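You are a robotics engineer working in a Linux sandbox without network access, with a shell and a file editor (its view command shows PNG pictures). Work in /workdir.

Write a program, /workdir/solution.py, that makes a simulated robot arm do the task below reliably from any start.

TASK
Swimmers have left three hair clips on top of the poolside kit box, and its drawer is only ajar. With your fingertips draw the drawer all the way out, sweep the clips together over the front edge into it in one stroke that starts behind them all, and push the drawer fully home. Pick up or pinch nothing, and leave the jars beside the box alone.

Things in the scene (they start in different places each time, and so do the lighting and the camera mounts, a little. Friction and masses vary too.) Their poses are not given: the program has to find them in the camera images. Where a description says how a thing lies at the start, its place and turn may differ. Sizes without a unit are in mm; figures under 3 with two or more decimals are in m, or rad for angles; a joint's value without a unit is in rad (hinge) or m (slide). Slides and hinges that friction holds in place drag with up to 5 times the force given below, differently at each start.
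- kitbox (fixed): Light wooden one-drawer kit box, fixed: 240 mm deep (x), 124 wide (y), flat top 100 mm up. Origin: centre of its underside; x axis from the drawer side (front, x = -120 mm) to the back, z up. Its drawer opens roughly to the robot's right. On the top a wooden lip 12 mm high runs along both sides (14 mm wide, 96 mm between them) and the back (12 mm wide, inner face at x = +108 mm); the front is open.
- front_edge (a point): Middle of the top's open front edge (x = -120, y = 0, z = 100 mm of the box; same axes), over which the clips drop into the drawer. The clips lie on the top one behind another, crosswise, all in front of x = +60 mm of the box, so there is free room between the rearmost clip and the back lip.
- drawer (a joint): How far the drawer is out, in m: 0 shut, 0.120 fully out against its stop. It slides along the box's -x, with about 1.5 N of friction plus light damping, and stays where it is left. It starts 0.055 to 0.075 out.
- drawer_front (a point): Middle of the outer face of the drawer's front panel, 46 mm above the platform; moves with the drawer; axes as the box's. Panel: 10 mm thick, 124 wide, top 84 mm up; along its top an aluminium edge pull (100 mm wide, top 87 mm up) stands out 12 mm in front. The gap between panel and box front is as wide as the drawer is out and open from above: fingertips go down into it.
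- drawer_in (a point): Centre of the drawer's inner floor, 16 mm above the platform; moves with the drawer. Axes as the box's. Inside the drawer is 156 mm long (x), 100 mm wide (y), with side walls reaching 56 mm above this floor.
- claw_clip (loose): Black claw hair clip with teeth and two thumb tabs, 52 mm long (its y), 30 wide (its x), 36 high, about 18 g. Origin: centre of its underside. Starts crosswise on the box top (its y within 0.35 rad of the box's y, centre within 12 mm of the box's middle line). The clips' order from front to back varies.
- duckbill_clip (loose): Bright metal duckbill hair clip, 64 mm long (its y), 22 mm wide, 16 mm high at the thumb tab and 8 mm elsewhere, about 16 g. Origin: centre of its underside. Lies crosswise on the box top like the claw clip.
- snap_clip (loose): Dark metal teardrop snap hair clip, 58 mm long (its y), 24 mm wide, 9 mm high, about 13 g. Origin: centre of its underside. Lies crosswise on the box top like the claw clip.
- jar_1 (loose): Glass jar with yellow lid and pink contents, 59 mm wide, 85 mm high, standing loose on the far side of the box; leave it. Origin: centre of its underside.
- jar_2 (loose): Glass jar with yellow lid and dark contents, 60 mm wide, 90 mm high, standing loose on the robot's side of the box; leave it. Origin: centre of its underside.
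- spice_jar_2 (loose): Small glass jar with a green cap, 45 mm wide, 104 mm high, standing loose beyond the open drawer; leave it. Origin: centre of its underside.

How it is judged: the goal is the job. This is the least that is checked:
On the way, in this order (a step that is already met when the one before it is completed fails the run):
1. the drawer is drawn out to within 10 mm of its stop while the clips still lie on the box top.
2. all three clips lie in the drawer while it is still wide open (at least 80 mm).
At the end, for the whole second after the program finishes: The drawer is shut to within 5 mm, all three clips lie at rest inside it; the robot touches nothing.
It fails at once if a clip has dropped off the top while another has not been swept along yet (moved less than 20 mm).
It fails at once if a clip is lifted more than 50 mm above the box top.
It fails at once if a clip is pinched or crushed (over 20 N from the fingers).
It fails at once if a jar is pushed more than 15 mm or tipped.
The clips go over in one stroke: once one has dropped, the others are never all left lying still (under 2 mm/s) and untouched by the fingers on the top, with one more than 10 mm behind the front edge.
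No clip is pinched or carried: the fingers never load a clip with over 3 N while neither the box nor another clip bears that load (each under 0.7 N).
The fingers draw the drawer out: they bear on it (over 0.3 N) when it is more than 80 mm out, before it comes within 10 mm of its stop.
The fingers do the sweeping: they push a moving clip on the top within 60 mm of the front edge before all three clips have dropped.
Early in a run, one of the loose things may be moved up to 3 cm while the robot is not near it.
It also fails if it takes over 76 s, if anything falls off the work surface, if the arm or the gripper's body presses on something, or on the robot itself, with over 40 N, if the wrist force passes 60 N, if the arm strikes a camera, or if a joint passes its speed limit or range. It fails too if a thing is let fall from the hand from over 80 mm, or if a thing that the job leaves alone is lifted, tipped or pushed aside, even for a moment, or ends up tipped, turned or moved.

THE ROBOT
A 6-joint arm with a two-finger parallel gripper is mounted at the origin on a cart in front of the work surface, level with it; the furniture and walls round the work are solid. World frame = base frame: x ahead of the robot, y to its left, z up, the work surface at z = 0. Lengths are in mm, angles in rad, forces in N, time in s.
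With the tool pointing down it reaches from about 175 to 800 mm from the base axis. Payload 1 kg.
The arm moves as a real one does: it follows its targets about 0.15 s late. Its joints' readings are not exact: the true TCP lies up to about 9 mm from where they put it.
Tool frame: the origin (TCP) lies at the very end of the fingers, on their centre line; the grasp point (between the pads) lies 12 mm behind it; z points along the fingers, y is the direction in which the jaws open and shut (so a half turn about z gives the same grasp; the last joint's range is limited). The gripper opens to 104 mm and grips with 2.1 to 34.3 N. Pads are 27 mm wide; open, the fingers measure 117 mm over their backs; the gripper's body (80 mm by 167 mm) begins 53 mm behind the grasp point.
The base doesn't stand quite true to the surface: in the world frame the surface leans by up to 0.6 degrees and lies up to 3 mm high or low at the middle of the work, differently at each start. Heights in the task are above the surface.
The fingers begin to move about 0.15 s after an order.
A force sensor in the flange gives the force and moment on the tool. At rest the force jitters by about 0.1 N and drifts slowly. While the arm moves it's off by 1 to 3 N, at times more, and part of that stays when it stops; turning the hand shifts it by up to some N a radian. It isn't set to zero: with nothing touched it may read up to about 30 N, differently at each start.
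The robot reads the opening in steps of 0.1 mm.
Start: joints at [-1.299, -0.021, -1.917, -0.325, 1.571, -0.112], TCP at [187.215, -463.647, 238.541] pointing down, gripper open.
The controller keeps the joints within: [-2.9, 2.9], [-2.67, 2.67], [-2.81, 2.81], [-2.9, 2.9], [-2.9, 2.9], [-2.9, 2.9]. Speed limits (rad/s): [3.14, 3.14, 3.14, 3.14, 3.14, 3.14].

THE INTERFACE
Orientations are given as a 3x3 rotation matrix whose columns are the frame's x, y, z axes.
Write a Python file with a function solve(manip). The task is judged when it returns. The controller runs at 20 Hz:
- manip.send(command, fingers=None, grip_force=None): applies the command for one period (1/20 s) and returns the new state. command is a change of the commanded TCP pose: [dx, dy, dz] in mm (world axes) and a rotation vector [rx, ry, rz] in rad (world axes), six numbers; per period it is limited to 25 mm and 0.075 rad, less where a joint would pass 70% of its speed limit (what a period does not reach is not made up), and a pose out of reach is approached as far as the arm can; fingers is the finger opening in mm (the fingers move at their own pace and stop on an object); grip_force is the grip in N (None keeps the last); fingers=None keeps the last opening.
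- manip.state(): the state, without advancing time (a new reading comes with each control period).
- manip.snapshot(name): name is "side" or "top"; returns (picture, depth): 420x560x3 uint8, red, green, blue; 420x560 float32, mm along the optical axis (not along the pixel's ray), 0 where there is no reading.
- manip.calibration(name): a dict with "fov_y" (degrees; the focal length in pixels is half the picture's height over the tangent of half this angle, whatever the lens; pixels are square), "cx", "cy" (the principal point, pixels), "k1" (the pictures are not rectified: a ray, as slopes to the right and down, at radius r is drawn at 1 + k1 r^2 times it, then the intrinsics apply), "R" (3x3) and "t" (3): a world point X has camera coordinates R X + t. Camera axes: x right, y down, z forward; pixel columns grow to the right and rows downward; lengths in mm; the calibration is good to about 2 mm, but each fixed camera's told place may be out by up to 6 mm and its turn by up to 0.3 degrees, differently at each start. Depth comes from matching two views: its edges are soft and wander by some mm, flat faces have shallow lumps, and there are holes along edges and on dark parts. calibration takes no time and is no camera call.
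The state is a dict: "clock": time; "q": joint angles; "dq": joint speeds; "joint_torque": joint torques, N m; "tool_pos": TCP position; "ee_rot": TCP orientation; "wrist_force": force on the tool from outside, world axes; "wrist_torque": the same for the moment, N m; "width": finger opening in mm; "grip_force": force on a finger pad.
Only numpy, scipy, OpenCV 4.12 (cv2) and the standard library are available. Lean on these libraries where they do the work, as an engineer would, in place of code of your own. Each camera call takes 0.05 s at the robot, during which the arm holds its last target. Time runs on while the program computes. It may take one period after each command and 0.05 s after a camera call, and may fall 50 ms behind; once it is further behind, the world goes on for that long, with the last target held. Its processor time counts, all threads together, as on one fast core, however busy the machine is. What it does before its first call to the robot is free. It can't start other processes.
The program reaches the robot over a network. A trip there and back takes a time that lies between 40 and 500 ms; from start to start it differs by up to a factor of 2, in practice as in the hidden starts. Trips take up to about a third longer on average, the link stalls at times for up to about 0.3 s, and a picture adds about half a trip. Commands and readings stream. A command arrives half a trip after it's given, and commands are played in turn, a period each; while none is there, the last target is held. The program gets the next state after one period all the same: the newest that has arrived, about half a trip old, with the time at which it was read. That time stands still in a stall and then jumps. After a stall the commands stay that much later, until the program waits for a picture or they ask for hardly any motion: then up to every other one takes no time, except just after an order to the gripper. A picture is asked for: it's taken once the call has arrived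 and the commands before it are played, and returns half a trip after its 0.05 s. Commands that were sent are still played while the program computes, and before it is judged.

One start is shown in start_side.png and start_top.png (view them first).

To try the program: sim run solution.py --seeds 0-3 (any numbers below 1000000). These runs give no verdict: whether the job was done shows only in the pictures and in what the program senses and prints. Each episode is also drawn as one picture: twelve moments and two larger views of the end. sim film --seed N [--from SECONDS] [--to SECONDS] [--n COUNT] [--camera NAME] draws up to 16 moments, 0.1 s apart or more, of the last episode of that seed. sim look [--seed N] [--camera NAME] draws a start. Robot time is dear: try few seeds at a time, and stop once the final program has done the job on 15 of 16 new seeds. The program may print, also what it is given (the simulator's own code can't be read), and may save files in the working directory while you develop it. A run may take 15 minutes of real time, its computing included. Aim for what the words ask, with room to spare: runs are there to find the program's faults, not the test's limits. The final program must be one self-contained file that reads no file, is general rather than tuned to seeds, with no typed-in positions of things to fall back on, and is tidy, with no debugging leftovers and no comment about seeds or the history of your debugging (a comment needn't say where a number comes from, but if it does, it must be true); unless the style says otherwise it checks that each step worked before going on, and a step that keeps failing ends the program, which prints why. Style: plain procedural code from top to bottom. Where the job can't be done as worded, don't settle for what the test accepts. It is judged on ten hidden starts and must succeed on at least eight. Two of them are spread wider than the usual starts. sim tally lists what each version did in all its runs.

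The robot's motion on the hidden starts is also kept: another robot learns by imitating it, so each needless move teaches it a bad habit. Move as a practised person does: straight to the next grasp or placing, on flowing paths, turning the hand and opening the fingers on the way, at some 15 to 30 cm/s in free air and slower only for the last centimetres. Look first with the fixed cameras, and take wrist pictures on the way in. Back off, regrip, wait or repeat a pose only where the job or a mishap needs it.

View /workdir/start_side.png

View /workdir/start_top.png

```bash
cd /workdir; ls -la; sim --help; sim run --help; sim look --help; sim film --help; nproc
```

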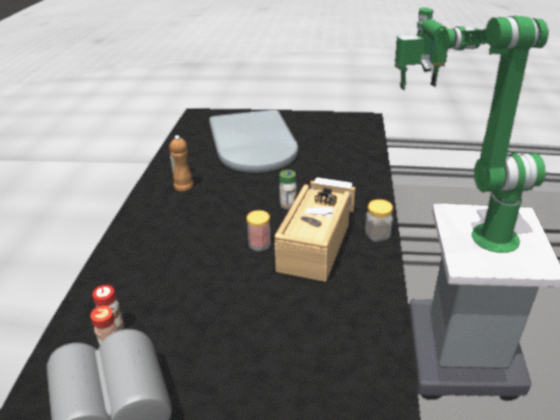

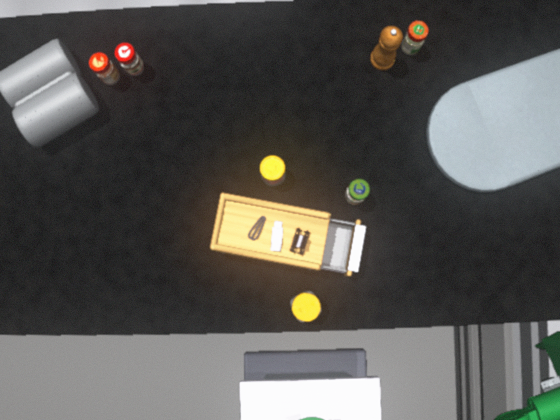

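```text
total 696
drwxr-xr-x  3 agent agent   4096 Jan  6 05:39 .
drwxr-xr-x 23 root  root    4096 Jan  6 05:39 ..
drwxr-xr-x  2 agent agent   4096 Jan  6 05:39 pics
-rw-r--r--  1 agent agent 326656 Jan  1  1970 start_side.png
-rw-r--r--  1 agent agent 372150 Jan  1  1970 start_top.png
usage: sim [-h] {run,look,film,tally} ...

positional arguments:
  {run,look,film,tally}

options:
  -h, --help            show this help message and exit
usage: sim run [-h] [--seeds SEEDS] [--film] program

positional arguments:
  program

options:
  -h, --help     show this help message and exit
  --seeds SEEDS
  --film
usage: sim look [-h] [--seed SEED] [--camera CAMERA]

options:
  -h, --help       show this help message and exit
  --seed SEED
  --camera CAMERA
usage: sim film [-h] [--seed SEED] [--from START] [--to STOP] [--n N]
                [--camera CAMERA]

options:
  -h, --help       show this help message and exit
  --seed SEED
  --from START
  --to STOP
  --n N
  --camera CAMERA
4
```

```bash
cd /workdir; mkdir -p data; cat > cap.py <<'E'
import numpy as np, pickle, time
def solve(manip):
    d={'s':manip.state()}
    for n in ('top','side'):
        d[n]=manip.snapshot(n); d[n+'_c']=manip.calibration(n)
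    d['top2']=manip.snapshot('top')
    d['s2']=manip.send([0]*6)
    pickle.dump(d,open('data/c%d.pkl'%int(time.time()*1000),'wb'))
    print(d['s'],d['s2']['clock'],d['top_c'],d['side_c'])
E
time sim run cap.py --seeds 0-7; ls data pics; python3 -c "import matplotlib,scipy,cv2;print(1)"
```

```text
seed 0: ran (2.43 s)
  peaks (forces smoothed over 0.04 s; joint_speed as a share of its limit): {'wrist_N': 0.29, 'joint_speed': 0.0}
  printed:
    {'clock': 0.0, 'q': array([-1.29672026, -0.01917074, -1.92030994, -0.32009107,  1.57238967,
           -0.11184492]), 'dq': array([ 5.15452791e-04, -1.33692668e-03,  1.53571190e-03, -9.24468788e-03,
           -1.27623053e-03,  3.89147988e-05]), 'joint_torque': array([-7.51296658e-03, -8.36023650e+00,  9.16284105e+00, -1.83843571e+00,
           -6.07046231e-03,  6.58188510e-03]), 'tool_pos': array([ 187.88536275, -461.00592044,  235.10248098]), 'ee_rot': array([[ 0.37639877, -0.92645692, -0.0012408 ],
           [-0.92640368, -0.37639093,  0.01030022],
           [-0.01000974, -0.00272751, -0.99994618]]), 'wrist_force': array([  5.80949508,  10.49463568, -17.53569694]), 'wrist_torque': array([ 0.34121953, -0.03072135,  0.09567501]), 'grip_force': 0.0, 'width': 103.712} 0.95 {'fov_y': 37.82783490074779, 'cx': 275.9972435505139, 'cy': 205.3157960061625, 'k1': -0.16192127200718479, 'R': array([[ 0.00263751, -0.99999033, -0.00351849],
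           [-0.99070516, -0.00213447, -0.13601006],
           [ 0.13600124,  0.00384452, -0.99070121]]), 't': array([  60.27982343,  566.86929756, 1326.71782213])} {'fov_y': 43.57663616500651, 'cx': 284.6886147964107, 'cy': 207.94932530854012, 'k1': -0.19957893201341642, 'R': array([[-0.99445026, -0.10457588, -0.01151351],
           [-0.04786697,  0.54718623, -0.83564106],
           [ 0.09368793, -0.83045236, -0.54915522]]), 't': array([ 541.78556234,   81.94795289, 1355.78320316])}
seed 1: ran (2.28 s)
  peaks (forces smoothed over 0.04 s; joint_speed as a share of its limit): {'wrist_N': 0.28, 'joint_speed': 0.0}
  printed:
    {'clock': 0.0, 'q': array([-1.30090688, -0.01916386, -1.92032334, -0.32010619,  1.57043355,
           -0.11185212]), 'dq': array([-0.00013538, -0.00108645,  0.00235295, -0.00896491,  0.00082296,
            0.00119303]), 'joint_torque': array([ 0.09661738, -8.41080826,  9.16108165, -1.83451802,  0.03587777,
            0.01547083]), 'tool_pos': array([ 185.5653931 , -461.89482057,  235.09450657]), 'ee_rot': array([[ 3.72523188e-01, -9.28017759e-01, -3.08435373e-03],
           [-9.27966463e-01, -3.72535130e-01,  9.78875867e-03],
           [-1.02331720e-02, -7.84362764e-04, -9.99947332e-01]]), 'wrist_force': array([  1.37738544, -10.48340874,  -4.5347288 ]), 'wrist_torque': array([0.03190842, 0.00660877, 0.00991339]), 'grip_force': 0.0, 'width': 103.712} 0.8333 {'fov_y': 37.82783490074779, 'cx': 275.9972435505139, 'cy': 205.3157960061625, 'k1': -0.16192127200718479, 'R': array([[-0.01916091, -0.99980284,  0.00520943],
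           [-0.99444262,  0.01851818, -0.10363856],
           [ 0.10352165, -0.00716629, -0.99460138]]), 't': array([  54.48452403,  532.4332376 , 1337.96867661])} {'fov_y': 43.57663616500651, 'cx': 284.6886147964107, 'cy': 207.94932530854012, 'k1': -0.19957893201341642, 'R': array([[-0.99610914, -0.08810891,  0.00184509],
           [-0.05070938,  0.55591685, -0.82968971],
           [ 0.07207734, -0.82655506, -0.55822181]]), 't': array([ 537.90374008,   76.12409784, 1382.42053368])}
seed 2: ran (2.15 s)
  peaks (forces smoothed over 0.04 s; joint_speed as a share of its limit): {'wrist_N': 0.02, 'joint_speed': 0.0}
  printed:
    {'clock': 0.0, 'q': array([-1.29669522, -0.01916229, -1.91654355, -0.32009461,  1.57243289,
           -0.11181184]), 'dq': array([-0.00021634, -0.00040126,  0.00107819,  0.00024716,  0.00203759,
           -0.00094042]), 'joint_torque': array([-0.02876264, -8.41555981, 10.20879099, -1.87884227, -0.01371778,
           -0.01197816]), 'tool_pos': array([ 188.23616744, -462.17493082,  236.98965282]), 'ee_rot': array([[ 3.76399612e-01, -9.26457392e-01, -1.81327631e-04],
           [-9.26436212e-01, -3.76392316e-01,  6.69096572e-03],
           [-6.26714497e-03, -2.35048841e-03, -9.99977599e-01]]), 'wrist_force': array([ -0.44036182,  -3.60136464, -15.17602048]), 'wrist_torque': array([ 0.09488421, -0.2250591 ,  0.05203339]), 'grip_force': 0.0, 'width': 103.712} 0.7333 {'fov_y': 37.82783490074779, 'cx': 275.9972435505139, 'cy': 205.3157960061625, 'k1': -0.16192127200718479, 'R': array([[-0.02920322, -0.99947985, -0.01368224],
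           [-0.99053322,  0.03077317, -0.13377952],
           [ 0.13413098,  0.00964592, -0.99091666]]), 't': array([  66.06154883,  548.70925013, 1350.29634851])} {'fov_y': 43.57663616500651, 'cx': 284.6886147964107, 'cy': 207.94932530854012, 'k1': -0.19957893201341642, 'R': array([[-0.99450318, -0.10200549, -0.02362831],
           [-0.03826042,  0.56408229, -0.82483169],
           [ 0.09746567, -0.81939371, -0.5648844 ]]), 't': array([ 570.00247062,   64.84607001, 1360.60914508])}
seed 3: ran (2.48 s)
  peaks (forces smoothed over 0.04 s; joint_speed as a share of its limit): {'wrist_N': 0.01, 'joint_speed': 0.0}
  printed:
    {'clock': 0.0, 'q': array([-1.29666292, -0.02055731, -1.92028319, -0.32018737,  1.57251117,
           -0.11183114]), 'dq': array([ 0.00012205,  0.00025193,  0.00051997,  0.0005235 ,  0.00140452,
           -0.0004303 ]), 'joint_torque': array([-1.12251769e-01, -1.05302416e+01,  9.14200331e+00, -1.82273668e+00,
           -1.38081292e-02, -2.52546460e-03]), 'tool_pos': array([ 187.93330976, -460.97927768,  235.81706578]), 'ee_rot': array([[ 3.76442917e-01, -9.26439538e-01, -7.15777039e-04],
           [-9.26400856e-01, -3.76434060e-01,  8.87986419e-03],
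           [-8.49610013e-03, -2.67966552e-03, -9.99960317e-01]]), 'wrist_force': array([5.09902446, 0.30592989, 1.11377961]), 'wrist_torque': array([-0.01277924, -0.06544032,  0.04796057]), 'grip_force': 0.0, 'width': 103.712} 0.9917 {'fov_y': 37.82783490074779, 'cx': 275.9972435505139, 'cy': 205.3157960061625, 'k1': -0.16192127200718479, 'R': array([[-0.01237791, -0.999898  , -0.00712626],
           [-0.99156715,  0.0131936 , -0.12892055],
           [ 0.12900143,  0.0054704 , -0.99162932]]), 't': array([  56.0029768 ,  545.4725178 , 1344.64801967])} {'fov_y': 43.57663616500651, 'cx': 284.6886147964107, 'cy': 207.94932530854012, 'k1': -0.19957893201341642, 'R': array([[-0.98996736, -0.14074238,  0.01249863],
           [-0.08962098,  0.55706568, -0.8256185 ],
           [ 0.10923695, -0.81845551, -0.56409031]]), 't': array([ 552.6517883 ,   83.90206209, 1351.73946936])}
seed 4: ran (2.35 s)
  peaks (forces smoothed over 0.04 s; joint_speed as a share of its limit): {'wrist_N': 0.29, 'joint_speed': 0.0}
  printed:
    {'clock': 0.0, 'q': array([-1.30089442, -0.0191617 , -1.92031998, -0.32008816,  1.56967873,
           -0.11188241]), 'dq': array([ 0.00026015, -0.00088013,  0.00249055, -0.00938973, -0.00038881,
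            0.00067727]), 'joint_torque': array([ 7.07507717e-02, -8.45538937e+00,  9.14293418e+00, -1.82939526e+00,
           -7.94947924e-03, -9.01548735e-03]), 'tool_pos': array([ 185.42073913, -461.93143424,  235.09238348]), 'ee_rot': array([[ 3.72562515e-01, -9.27999250e-01, -3.81645569e-03],
           [-9.27949556e-01, -3.72582060e-01,  9.60367200e-03],
           [-1.03341433e-02, -3.64898272e-05, -9.99946601e-01]]), 'wrist_force': array([-13.0605228 ,  -1.38930608,  -3.77992292]), 'wrist_torque': array([-0.06370845,  0.35766573,  0.10411591]), 'grip_force': 0.0, 'width': 103.712} 0.875 {'fov_y': 37.82783490074779, 'cx': 275.9972435505139, 'cy': 205.3157960061625, 'k1': -0.16192127200718479, 'R': array([[-0.03268585, -0.99944518,  0.00640076],
           [-0.99068028,  0.03155061, -0.13250338],
           [ 0.13222792, -0.0106721 , -0.99116189]]), 't': array([  57.97047821,  569.014874  , 1321.60776862])} {'fov_y': 43.57663616500651, 'cx': 284.6886147964107, 'cy': 207.94932530854012, 'k1': -0.19957893201341642, 'R': array([[-0.99006088, -0.13753886,  0.02936848],
           [-0.09960683,  0.53832319, -0.8368313 ],
           [ 0.09928709, -0.83143923, -0.54667255]]), 't': array([ 556.42636909,  123.0540563 , 1370.78287424])}
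seed 5: ran (2.3 s)
  peaks (forces smoothed over 0.04 s; joint_speed as a share of its limit): {'wrist_N': 0.02, 'joint_speed': 0.0}
  printed:
    {'clock': 0.0, 'q': array([-1.29670269, -0.02056774, -1.92028581, -0.32021094,  1.57240313,
           -0.11183256]), 'dq': array([ 3.15861230e-04,  6.69905039e-04, -3.92588690e-04, -6.30943562e-04,
            5.25531090e-04, -5.35131427e-05]), 'joint_torque': array([-2.18738961e-02, -1.04591682e+01,  9.15136839e+00, -1.82488598e+00,
           -2.42918530e-02,  7.63696026e-03]), 'tool_pos': array([ 187.89458396, -460.99637446,  235.82461452]), 'ee_rot': array([[ 3.76407454e-01, -9.26453869e-01, -8.10939228e-04],
           [-9.26415441e-01, -3.76399562e-01,  8.82044173e-03],
           [-8.47696954e-03, -2.56881339e-03, -9.99960770e-01]]), 'wrist_force': array([  2.12229661, -12.24219616,  -2.4946843 ]), 'wrist_torque': array([-0.84958315, -0.07984466, -0.3417903 ]), 'grip_force': 0.0, 'width': 103.712} 0.85 {'fov_y': 37.82783490074779, 'cx': 275.9972435505139, 'cy': 205.3157960061625, 'k1': -0.16192127200718479, 'R': array([[-0.01974263, -0.99977865, -0.00727214],
           [-0.98944714,  0.02058185, -0.14342507],
           [ 0.143543  ,  0.00436381, -0.98963446]]), 't': array([  57.01654218,  555.08250712, 1344.10356654])} {'fov_y': 43.57663616500651, 'cx': 284.6886147964107, 'cy': 207.94932530854012, 'k1': -0.19957893201341642, 'R': array([[-0.99667854, -0.07925818, -0.01870913],
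           [-0.03001097,  0.57104185, -0.8203722 ],
           [ 0.07570491, -0.81708589, -0.57152377]]), 't': array([ 547.80824263,   47.35767816, 1362.91475642])}
seed 6: ran (2.29 s)
  peaks (forces smoothed over 0.04 s; joint_speed as a share of its limit): {'wrist_N': 0.29, 'joint_speed': 0.0}
  printed:
    {'clock': 0.0, 'q': array([-1.30090479, -0.01917515, -1.92032407, -0.32009849,  1.5694094 ,
           -0.11184913]), 'dq': array([-6.26336973e-04, -3.53257965e-04,  3.16006049e-03, -8.95185825e-03,
           -6.03910541e-05,  6.67148303e-04]), 'joint_torque': array([ 5.87749792e-02, -8.42425352e+00,  9.15651771e+00, -1.81610951e+00,
            2.18840899e-02,  7.43361969e-03]), 'tool_pos': array([ 185.36264659, -461.94856822,  235.09868559]), 'ee_rot': array([[ 3.72521943e-01, -9.28014456e-01, -4.07068819e-03],
           [-9.27965727e-01, -3.72544110e-01,  9.51292902e-03],
           [-1.03446466e-02,  2.33684318e-04, -9.99946465e-01]]), 'wrist_force': array([-5.20103795, 14.17876707,  1.52286181]), 'wrist_torque': array([ 0.43367291,  0.19789574, -0.43133988]), 'grip_force': 0.0, 'width': 103.712} 0.8167 {'fov_y': 37.82783490074779, 'cx': 275.9972435505139, 'cy': 205.3157960061625, 'k1': -0.16192127200718479, 'R': array([[ 0.0237255 , -0.99971204, -0.00359683],
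           [-0.99224075, -0.02310865, -0.12216497],
           [ 0.12204668,  0.00646735, -0.99250329]]), 't': array([  26.83805311,  545.74340122, 1359.01638777])} {'fov_y': 43.57663616500651, 'cx': 284.6886147964107, 'cy': 207.94932530854012, 'k1': -0.19957893201341642, 'R': array([[-0.99328283, -0.11557171,  0.00569146],
           [-0.07092207,  0.56920159, -0.81913345],
           [ 0.09142906, -0.81403485, -0.57357475]]), 't': array([ 547.9918996 ,   71.61256975, 1367.49115367])}
seed 7: ran (2.4 s)
  peaks (forces smoothed over 0.04 s; joint_speed as a share of its limit): {'wrist_N': 0.29, 'joint_speed': 0.0}
  printed:
    {'clock': 0.0, 'q': array([-1.29668777, -0.01915811, -1.92032526, -0.32011155,  1.57248069,
           -0.11183683]), 'dq': array([-0.00033258, -0.00124262,  0.00291169, -0.00832614,  0.00122199,
           -0.00038618]), 'joint_torque': array([-0.07591802, -8.38466405,  9.14988345, -1.80114069, -0.03053732,
           -0.02309778]), 'tool_pos': array([ 187.91826929, -460.99437226,  235.09182596]), 'ee_rot': array([[ 0.37642136, -0.92644785, -0.00115553],
           [-0.92639452, -0.37641258,  0.01033201],
           [-0.01000702, -0.00281871, -0.99994596]]), 'wrist_force': array([ 3.02188082, -9.91802069,  1.01839767]), 'wrist_torque': array([-0.22483007, -0.08452158, -0.10756359]), 'grip_force': 0.0, 'width': 103.712} 0.925 {'fov_y': 37.82783490074779, 'cx': 275.9972435505139, 'cy': 205.3157960061625, 'k1': -0.16192127200718479, 'R': array([[-0.01578985, -0.99972506,  0.01733439],
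           [-0.99221174,  0.01352414, -0.12382635],
           [ 0.12355787, -0.01915458, -0.99215249]]), 't': array([  33.11073341,  542.87981346, 1325.59042526])} {'fov_y': 43.57663616500651, 'cx': 284.6886147964107, 'cy': 207.94932530854012, 'k1': -0.19957893201341642, 'R': array([[-0.99140584, -0.13019745,  0.01277015],
           [-0.08255117,  0.54688097, -0.83313055],
           [ 0.10148772, -0.82702468, -0.55292894]]), 't': array([ 544.98180711,  101.79359618, 1331.75624452])}
seed 0 drawn, picture: /workdir/pics/film_8_0.png
seed 1 drawn, picture: /workdir/pics/film_8_1.png
seed 2 drawn, picture: /workdir/pics/film_8_2.png
seed 3 drawn, picture: /workdir/pics/film_8_3.png
seed 4 drawn, picture: /workdir/pics/film_8_4.png
seed 5 drawn, picture: /workdir/pics/film_8_5.png
seed 6 drawn, picture: /workdir/pics/film_8_6.png
seed 7 drawn, picture: /workdir/pics/film_8_7.png
8 run
data:
c1799214016545.pkl
c1799214016605.pkl
c1799214016776.pkl
c1799214016960.pkl
c1799214022570.pkl
c1799214022834.pkl
c1799214022861.pkl
c1799214023560.pkl

pics:
film_8_0.png
film_8_1.png
film_8_2.png
film_8_3.png
film_8_4.png
film_8_5.png
film_8_6.png
film_8_7.png

real	0m32.896s
user	0m0.023s
sys	0m0.007s
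Traceback (most recent call last):
  File "<string>", line 1, in <module>
    import matplotlib,scipy,cv2;print(1)
    ^^^^^^^^^^^^^^^^^^^^^^^^^^^
ModuleNotFoundError: No module named 'matplotlib'
```

```bash
cd /workdir; cat > v.py <<'E'
import pickle,glob,numpy as np,cv2
from scipy.interpolate import griddata
def cloud(dep,c):
    h,w=dep.shape;f=h/2/np.tan(np.radians(c['fov_y'])/2)
    K=np.array([[f,0,c['cx']],[0,f,c['cy']],[0,0,1]])
    u,v=np.meshgrid(np.arange(w),np.arange(h))
    r=cv2.undistortPoints(np.stack([u,v],-1).reshape(-1,1,2).astype(float),K,np.array([c['k1'],0,0,0])).reshape(h,w,2)
    P=np.dstack([r*dep[...,None],dep])
    return (P-c['t'])@c['R']
if __name__=='__main__':
  rows=[];rs=[]
  for f in sorted(glob.glob('data/c*.pkl')):
    d=pickle.load(open(f,'rb'))
    im,dep=d['top'];W=cloud(dep,d['top_c'])
    z=cv2.applyColorMap(np.clip((W[...,2]+10)*1.7,0,255).astype(np.uint8),cv2.COLORMAP_TURBO);z[dep==0]=0
    s=np.s_[130:340,170:410]
    rows.append(cv2.resize(np.hstack([im[s][...,::-1],z[s]]),None,fx=2,fy=2,interpolation=cv2.INTER_NEAREST))
    im,dep=d['side'];W=cloud(dep,d['side_c'])
    z=cv2.applyColorMap(np.clip((W[...,2]+10)*1.7,0,255).astype(np.uint8),cv2.COLORMAP_TURBO);z[dep==0]=0
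    s=np.s_[110:320,200:440]
    rs.append(cv2.resize(np.hstack([im[s][...,::-1],z[s]]),None,fx=2,fy=2,interpolation=cv2.INTER_NEAREST))
  cv2.imwrite('a.png',np.hstack([np.vstack(rows[:4]),np.vstack(rows[4:8])]))
  cv2.imwrite('b.png',np.hstack([np.vstack(rs[:4]),np.vstack(rs[4:8])]))
E
python3 v.py
```

View /workdir/a.png

View /workdir/b.png

View /workdir/pics/film_8_0.png

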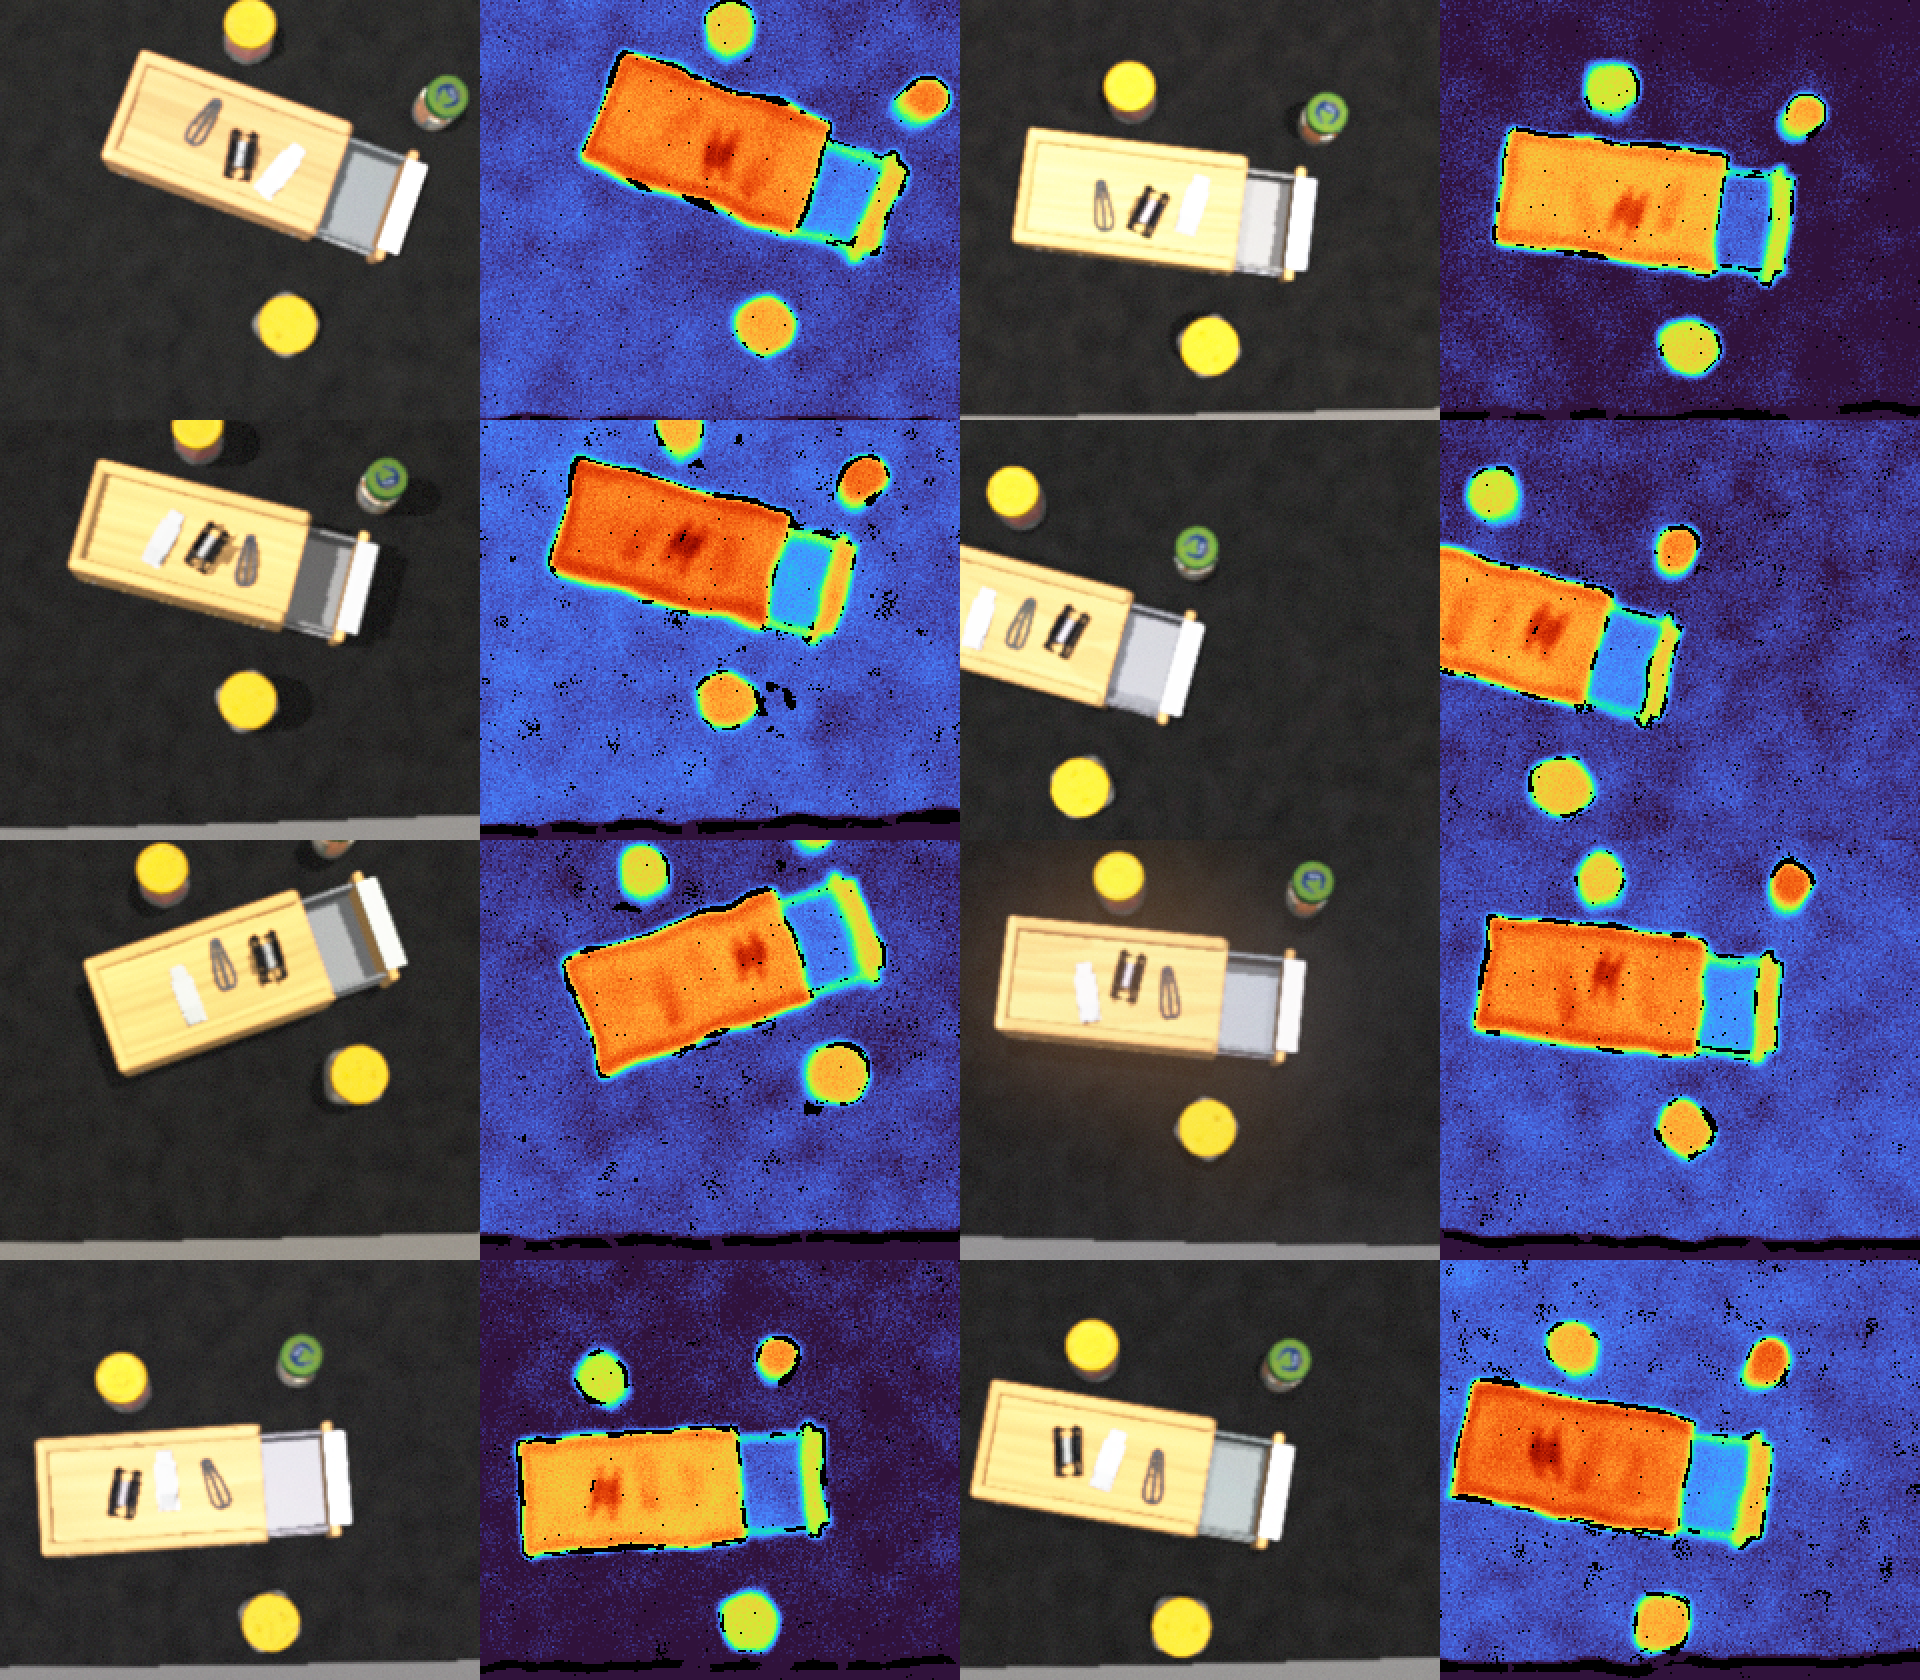

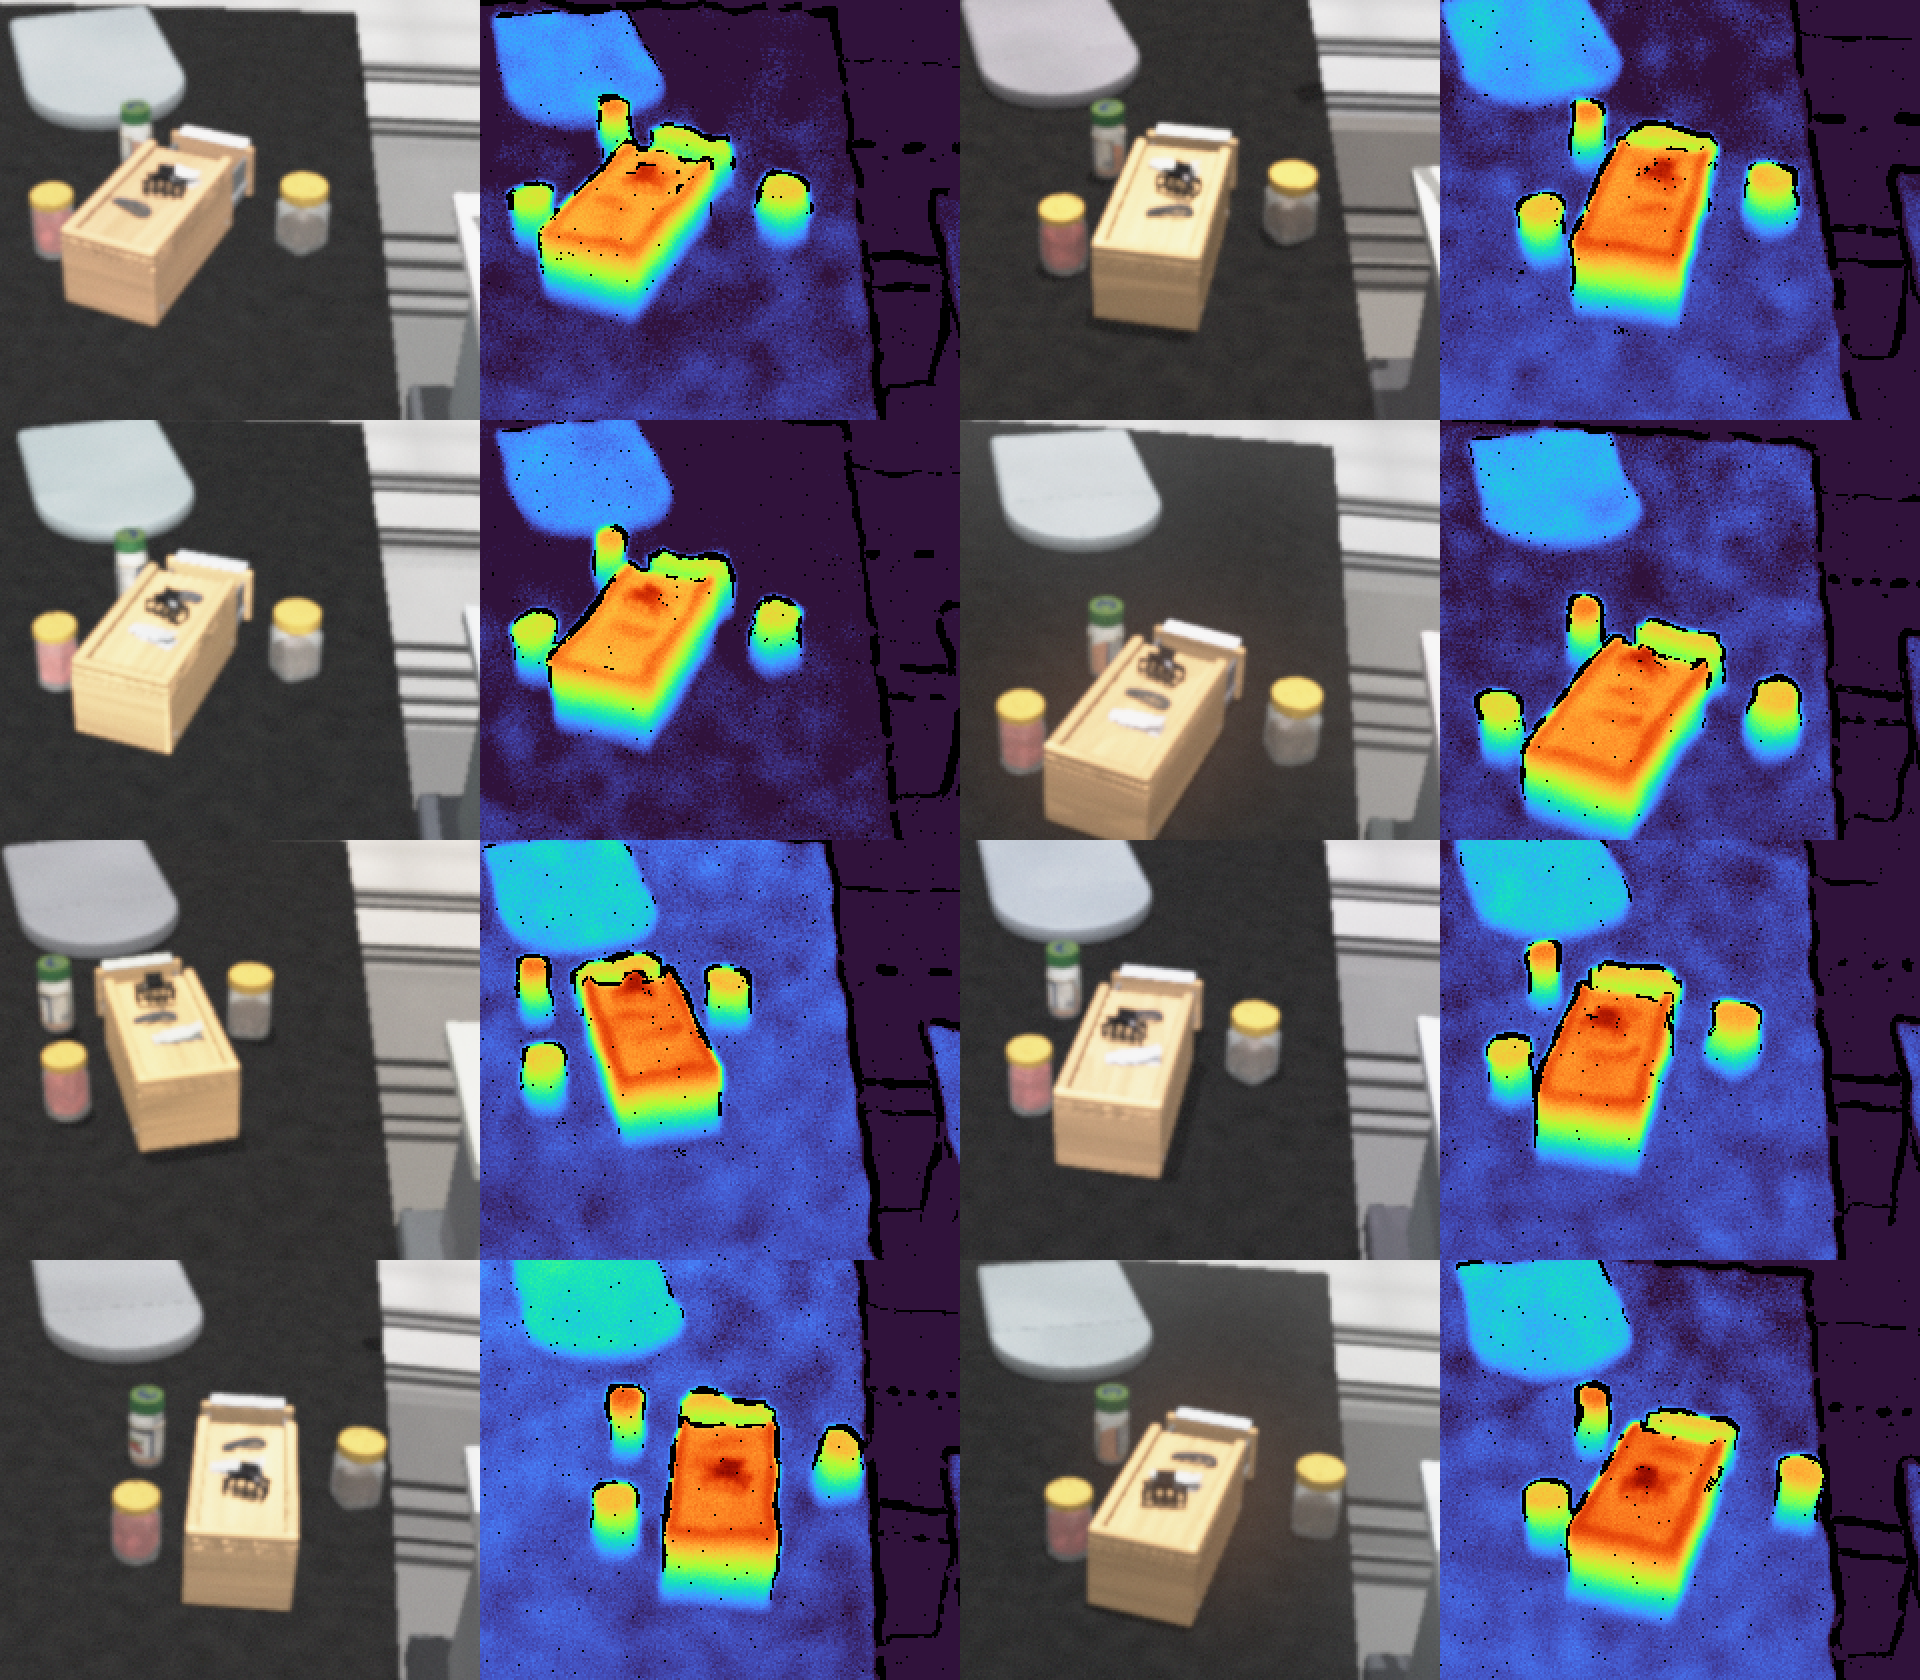

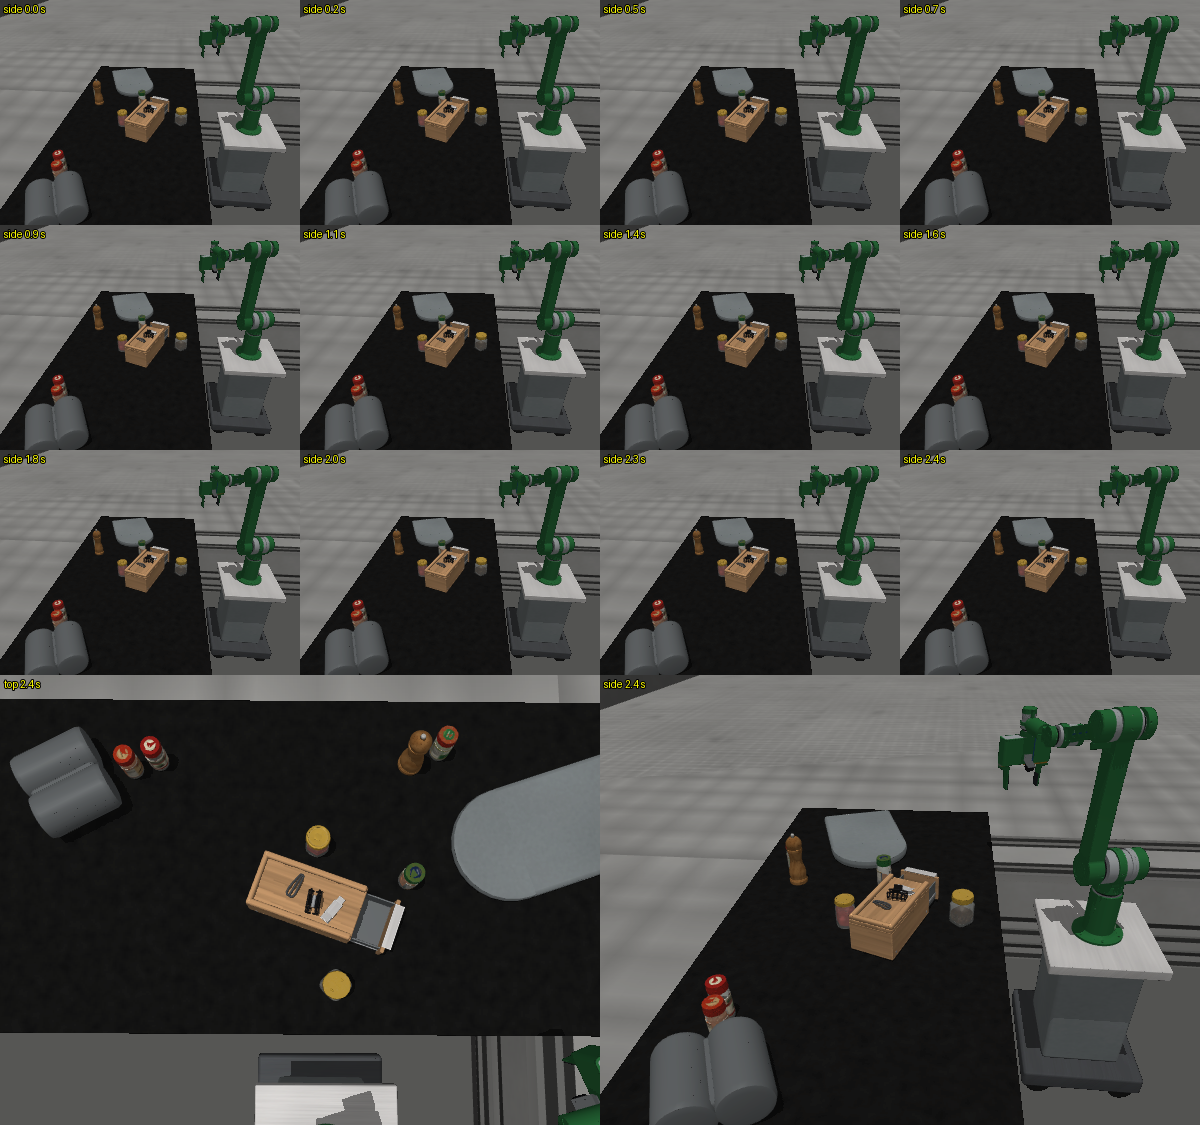

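```bash
cd /workdir; cat > per.py <<'E'
import numpy as np, cv2
from scipy import ndimage, optimize
from scipy.spatial.transform import Rotation

def lens(cal):
    f = 210 / np.tan(np.radians(cal["fov_y"]) / 2)
    return np.array([[f, 0, cal["cx"]], [0, f, cal["cy"]], [0, 0, 1]]), np.array([cal["k1"], 0, 0, 0])

def project(cal, pts):
    K, dist = lens(cal)
    p = np.asarray(pts, float) @ cal["R"].T + cal["t"]
    s = p[..., :2] / p[..., 2:]
    s = s * (1 + dist[0] * (s ** 2).sum(-1, keepdims=True))
    return s * K[0, 0] + K[:2, 2]

def cloud(cal, depth):
    v, u = np.nonzero(depth > 0)
    rays = cv2.undistortPoints(np.c_[u, v].astype(np.float32)[:, None], *lens(cal))[:, 0]
    return (np.c_[rays, np.ones(len(u))] * depth[v, u, None] - cal["t"]) @ cal["R"], v, u

def sample(cal, img, pts):
    uv = project(cal, pts).astype(np.float32)
    return cv2.remap(img.astype(np.float32), uv[..., 0], uv[..., 1], cv2.INTER_LINEAR)

def fit_plane(p):
    A = np.c_[p[:, :2], np.ones(len(p))]
    keep = np.abs(p[:, 2] - np.median(p[:, 2])) < 12
    for tol in (8, 5, 4):
        c = np.linalg.lstsq(A[keep], p[keep, 2], rcond=None)[0]
        keep = np.abs(A @ c - p[:, 2]) < tol
    return c

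def rough_box(cal, depth):
    p, _, _ = cloud(cal, depth)
    p = p[(p[:, 0] > 200) & (p[:, 0] < 800) & (abs(p[:, 1]) < 450)]
    plane = fit_plane(p[abs(p[:, 2]) < 25][::5])
    h = p[:, 2] - p[:, :2] @ plane[:2] - plane[2]
    top = p[(h > 88) & (h < 145)]
    grid = np.zeros((300, 450), np.uint8)
    grid[((top[:, 0] - 200) / 2).astype(int), ((top[:, 1] + 450) / 2).astype(int)] = 1
    grid = cv2.morphologyEx(grid, cv2.MORPH_CLOSE, np.ones((4, 4)))
    grid = cv2.morphologyEx(ndimage.binary_fill_holes(grid).astype(np.uint8), cv2.MORPH_OPEN, cv2.getStructuringElement(cv2.MORPH_ELLIPSE, (41, 41)))
    out=[]
    for c in cv2.findContours(grid, cv2.RETR_EXTERNAL, cv2.CHAIN_APPROX_NONE)[0]:
        (cy, cx), (a, b), ang = cv2.minAreaRect(c)
        ang = np.radians(ang if a > b else ang + 90)
        d = np.array([np.sin(ang), np.cos(ang)]); d *= np.sign(d[1])
        out.append((abs(2*max(a,b)-240)+abs(2*min(a,b)-124), 2*cx+201, 2*cy-449, np.arctan2(d[1], d[0])))
    e,x,y,yaw=min(out)
    return np.array([x,y,plane@[x,y,1],yaw]),plane,e

def frame(b):
    return Rotation.from_euler('z',b[3]).as_matrix(), np.array(b[:3])
def world(b,p):
    R,o=frame(b); return np.asarray(p,float)@R.T+o
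def local(b,p):
    R,o=frame(b); return (np.asarray(p,float)-o)@R
E
cat > t1.py <<'E'
from per import *
import pickle,glob,time
ims=[]
for f in sorted(glob.glob('data/c*.pkl')):
    d=pickle.load(open(f,'rb'))
    t=time.time();b,pl,e=rough_box(d['top_c'],d['top'][1]);t=time.time()-t
    b2,pl2,e2=rough_box(d['side_c'],d['side'][1])
    r=[]
    for n,bb in(('top',b),('side',b2)):
        q=local(bb,cloud(d[n+'_c'],d[n][1])[0]);m=(abs(q[:,1])<35)&(abs(q[:,0])<95)&(q[:,2]>80)
        r.append(np.percentile(q[m,2],35))
    print(b.round(3),np.round(pl[:2],4),round(e),'|',(b2-b).round(3),np.round(pl2[:2],4),round(e2),np.round(r,1),round(t,3), (-d['top_c']['t']@d['top_c']['R']).round())
    X,Y=np.meshgrid(np.arange(-260,140,.5),np.arange(-80,80,.5))
    im=sample(d['top_c'],d['top'][0],world(b,np.dstack([X,Y,X*0+106]))).astype(np.uint8)[...,::-1].copy()
    cv2.rectangle(im,(280,36),(760,284),(0,0,255),1)
    ims.append(im)
cv2.imwrite('a.png',np.hstack([np.vstack(ims[:4]),np.vstack(ims[4:])]))
E
python3 -c "
import numpy as np;np.set_printoptions(suppress=True,linewidth=200);exec(open('t1.py').read())"
```

View /workdir/a.png

```text
[569.692  48.012   1.244   1.24 ] [-0.0011  0.006 ] 7 | [-5.135  4.933 -7.464 -0.03 ] [-0.0039  0.0072] 1 [100.7 102. ] 0.069 [ 381.   56. 1392.]
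[576.828  76.815   6.366   1.285] [0.0038 0.008 ] 13 | [  4.833   3.927 -15.203   0.022] [0.0047 0.0116] 3 [100.  103.1] 0.053 [ 364.   36. 1412.]
[540.3    49.1    -1.123   1.893] [-0.0092  0.0036] 10 | [-0.752 10.892  2.889 -0.014] [-0.0076 -0.0023] 31 [100.2 100.7] 0.055 [ 392.   54. 1386.]
[458.068 118.056  -9.831   1.584] [ 0.0085 -0.0015] 10 | [-2.165  7.479 11.443  0.025] [ 0.0132 -0.0024] 4 [100.6 101.9] 0.051 [ 368.   41. 1404.]
[499.02   96.14   -8.69    1.429] [-0.0028  0.009 ] 8 | [ 0.538 -2.581  7.107 -0.014] [0.0033 0.0112] 1 [100.7 102.9] 0.041 [ 357.   40. 1410.]
[519.765 220.684  -2.836   1.254] [-0.0089 -0.0008] 3 | [ 8.592  3.329 -0.944  0.031] [-0.0067  0.0007] 21 [100.3 102.5] 0.043 [ 391.   54. 1385.]
[544.11  107.871   1.807   1.491] [-0.0064 -0.0014] 8 | [ 0.919  6.032 -1.326 -0.014] [-0.0036  0.0019] 5 [ 99.4 102.6] 0.052 [ 375.   31. 1416.]
[489.885 114.423   4.587   1.373] [0.011  0.0088] 4 | [-1.007  4.741 -1.901  0.052] [0.0032 0.0078] 7 [101.5 102.8] 0.054 [ 375.   51. 1382.]
```

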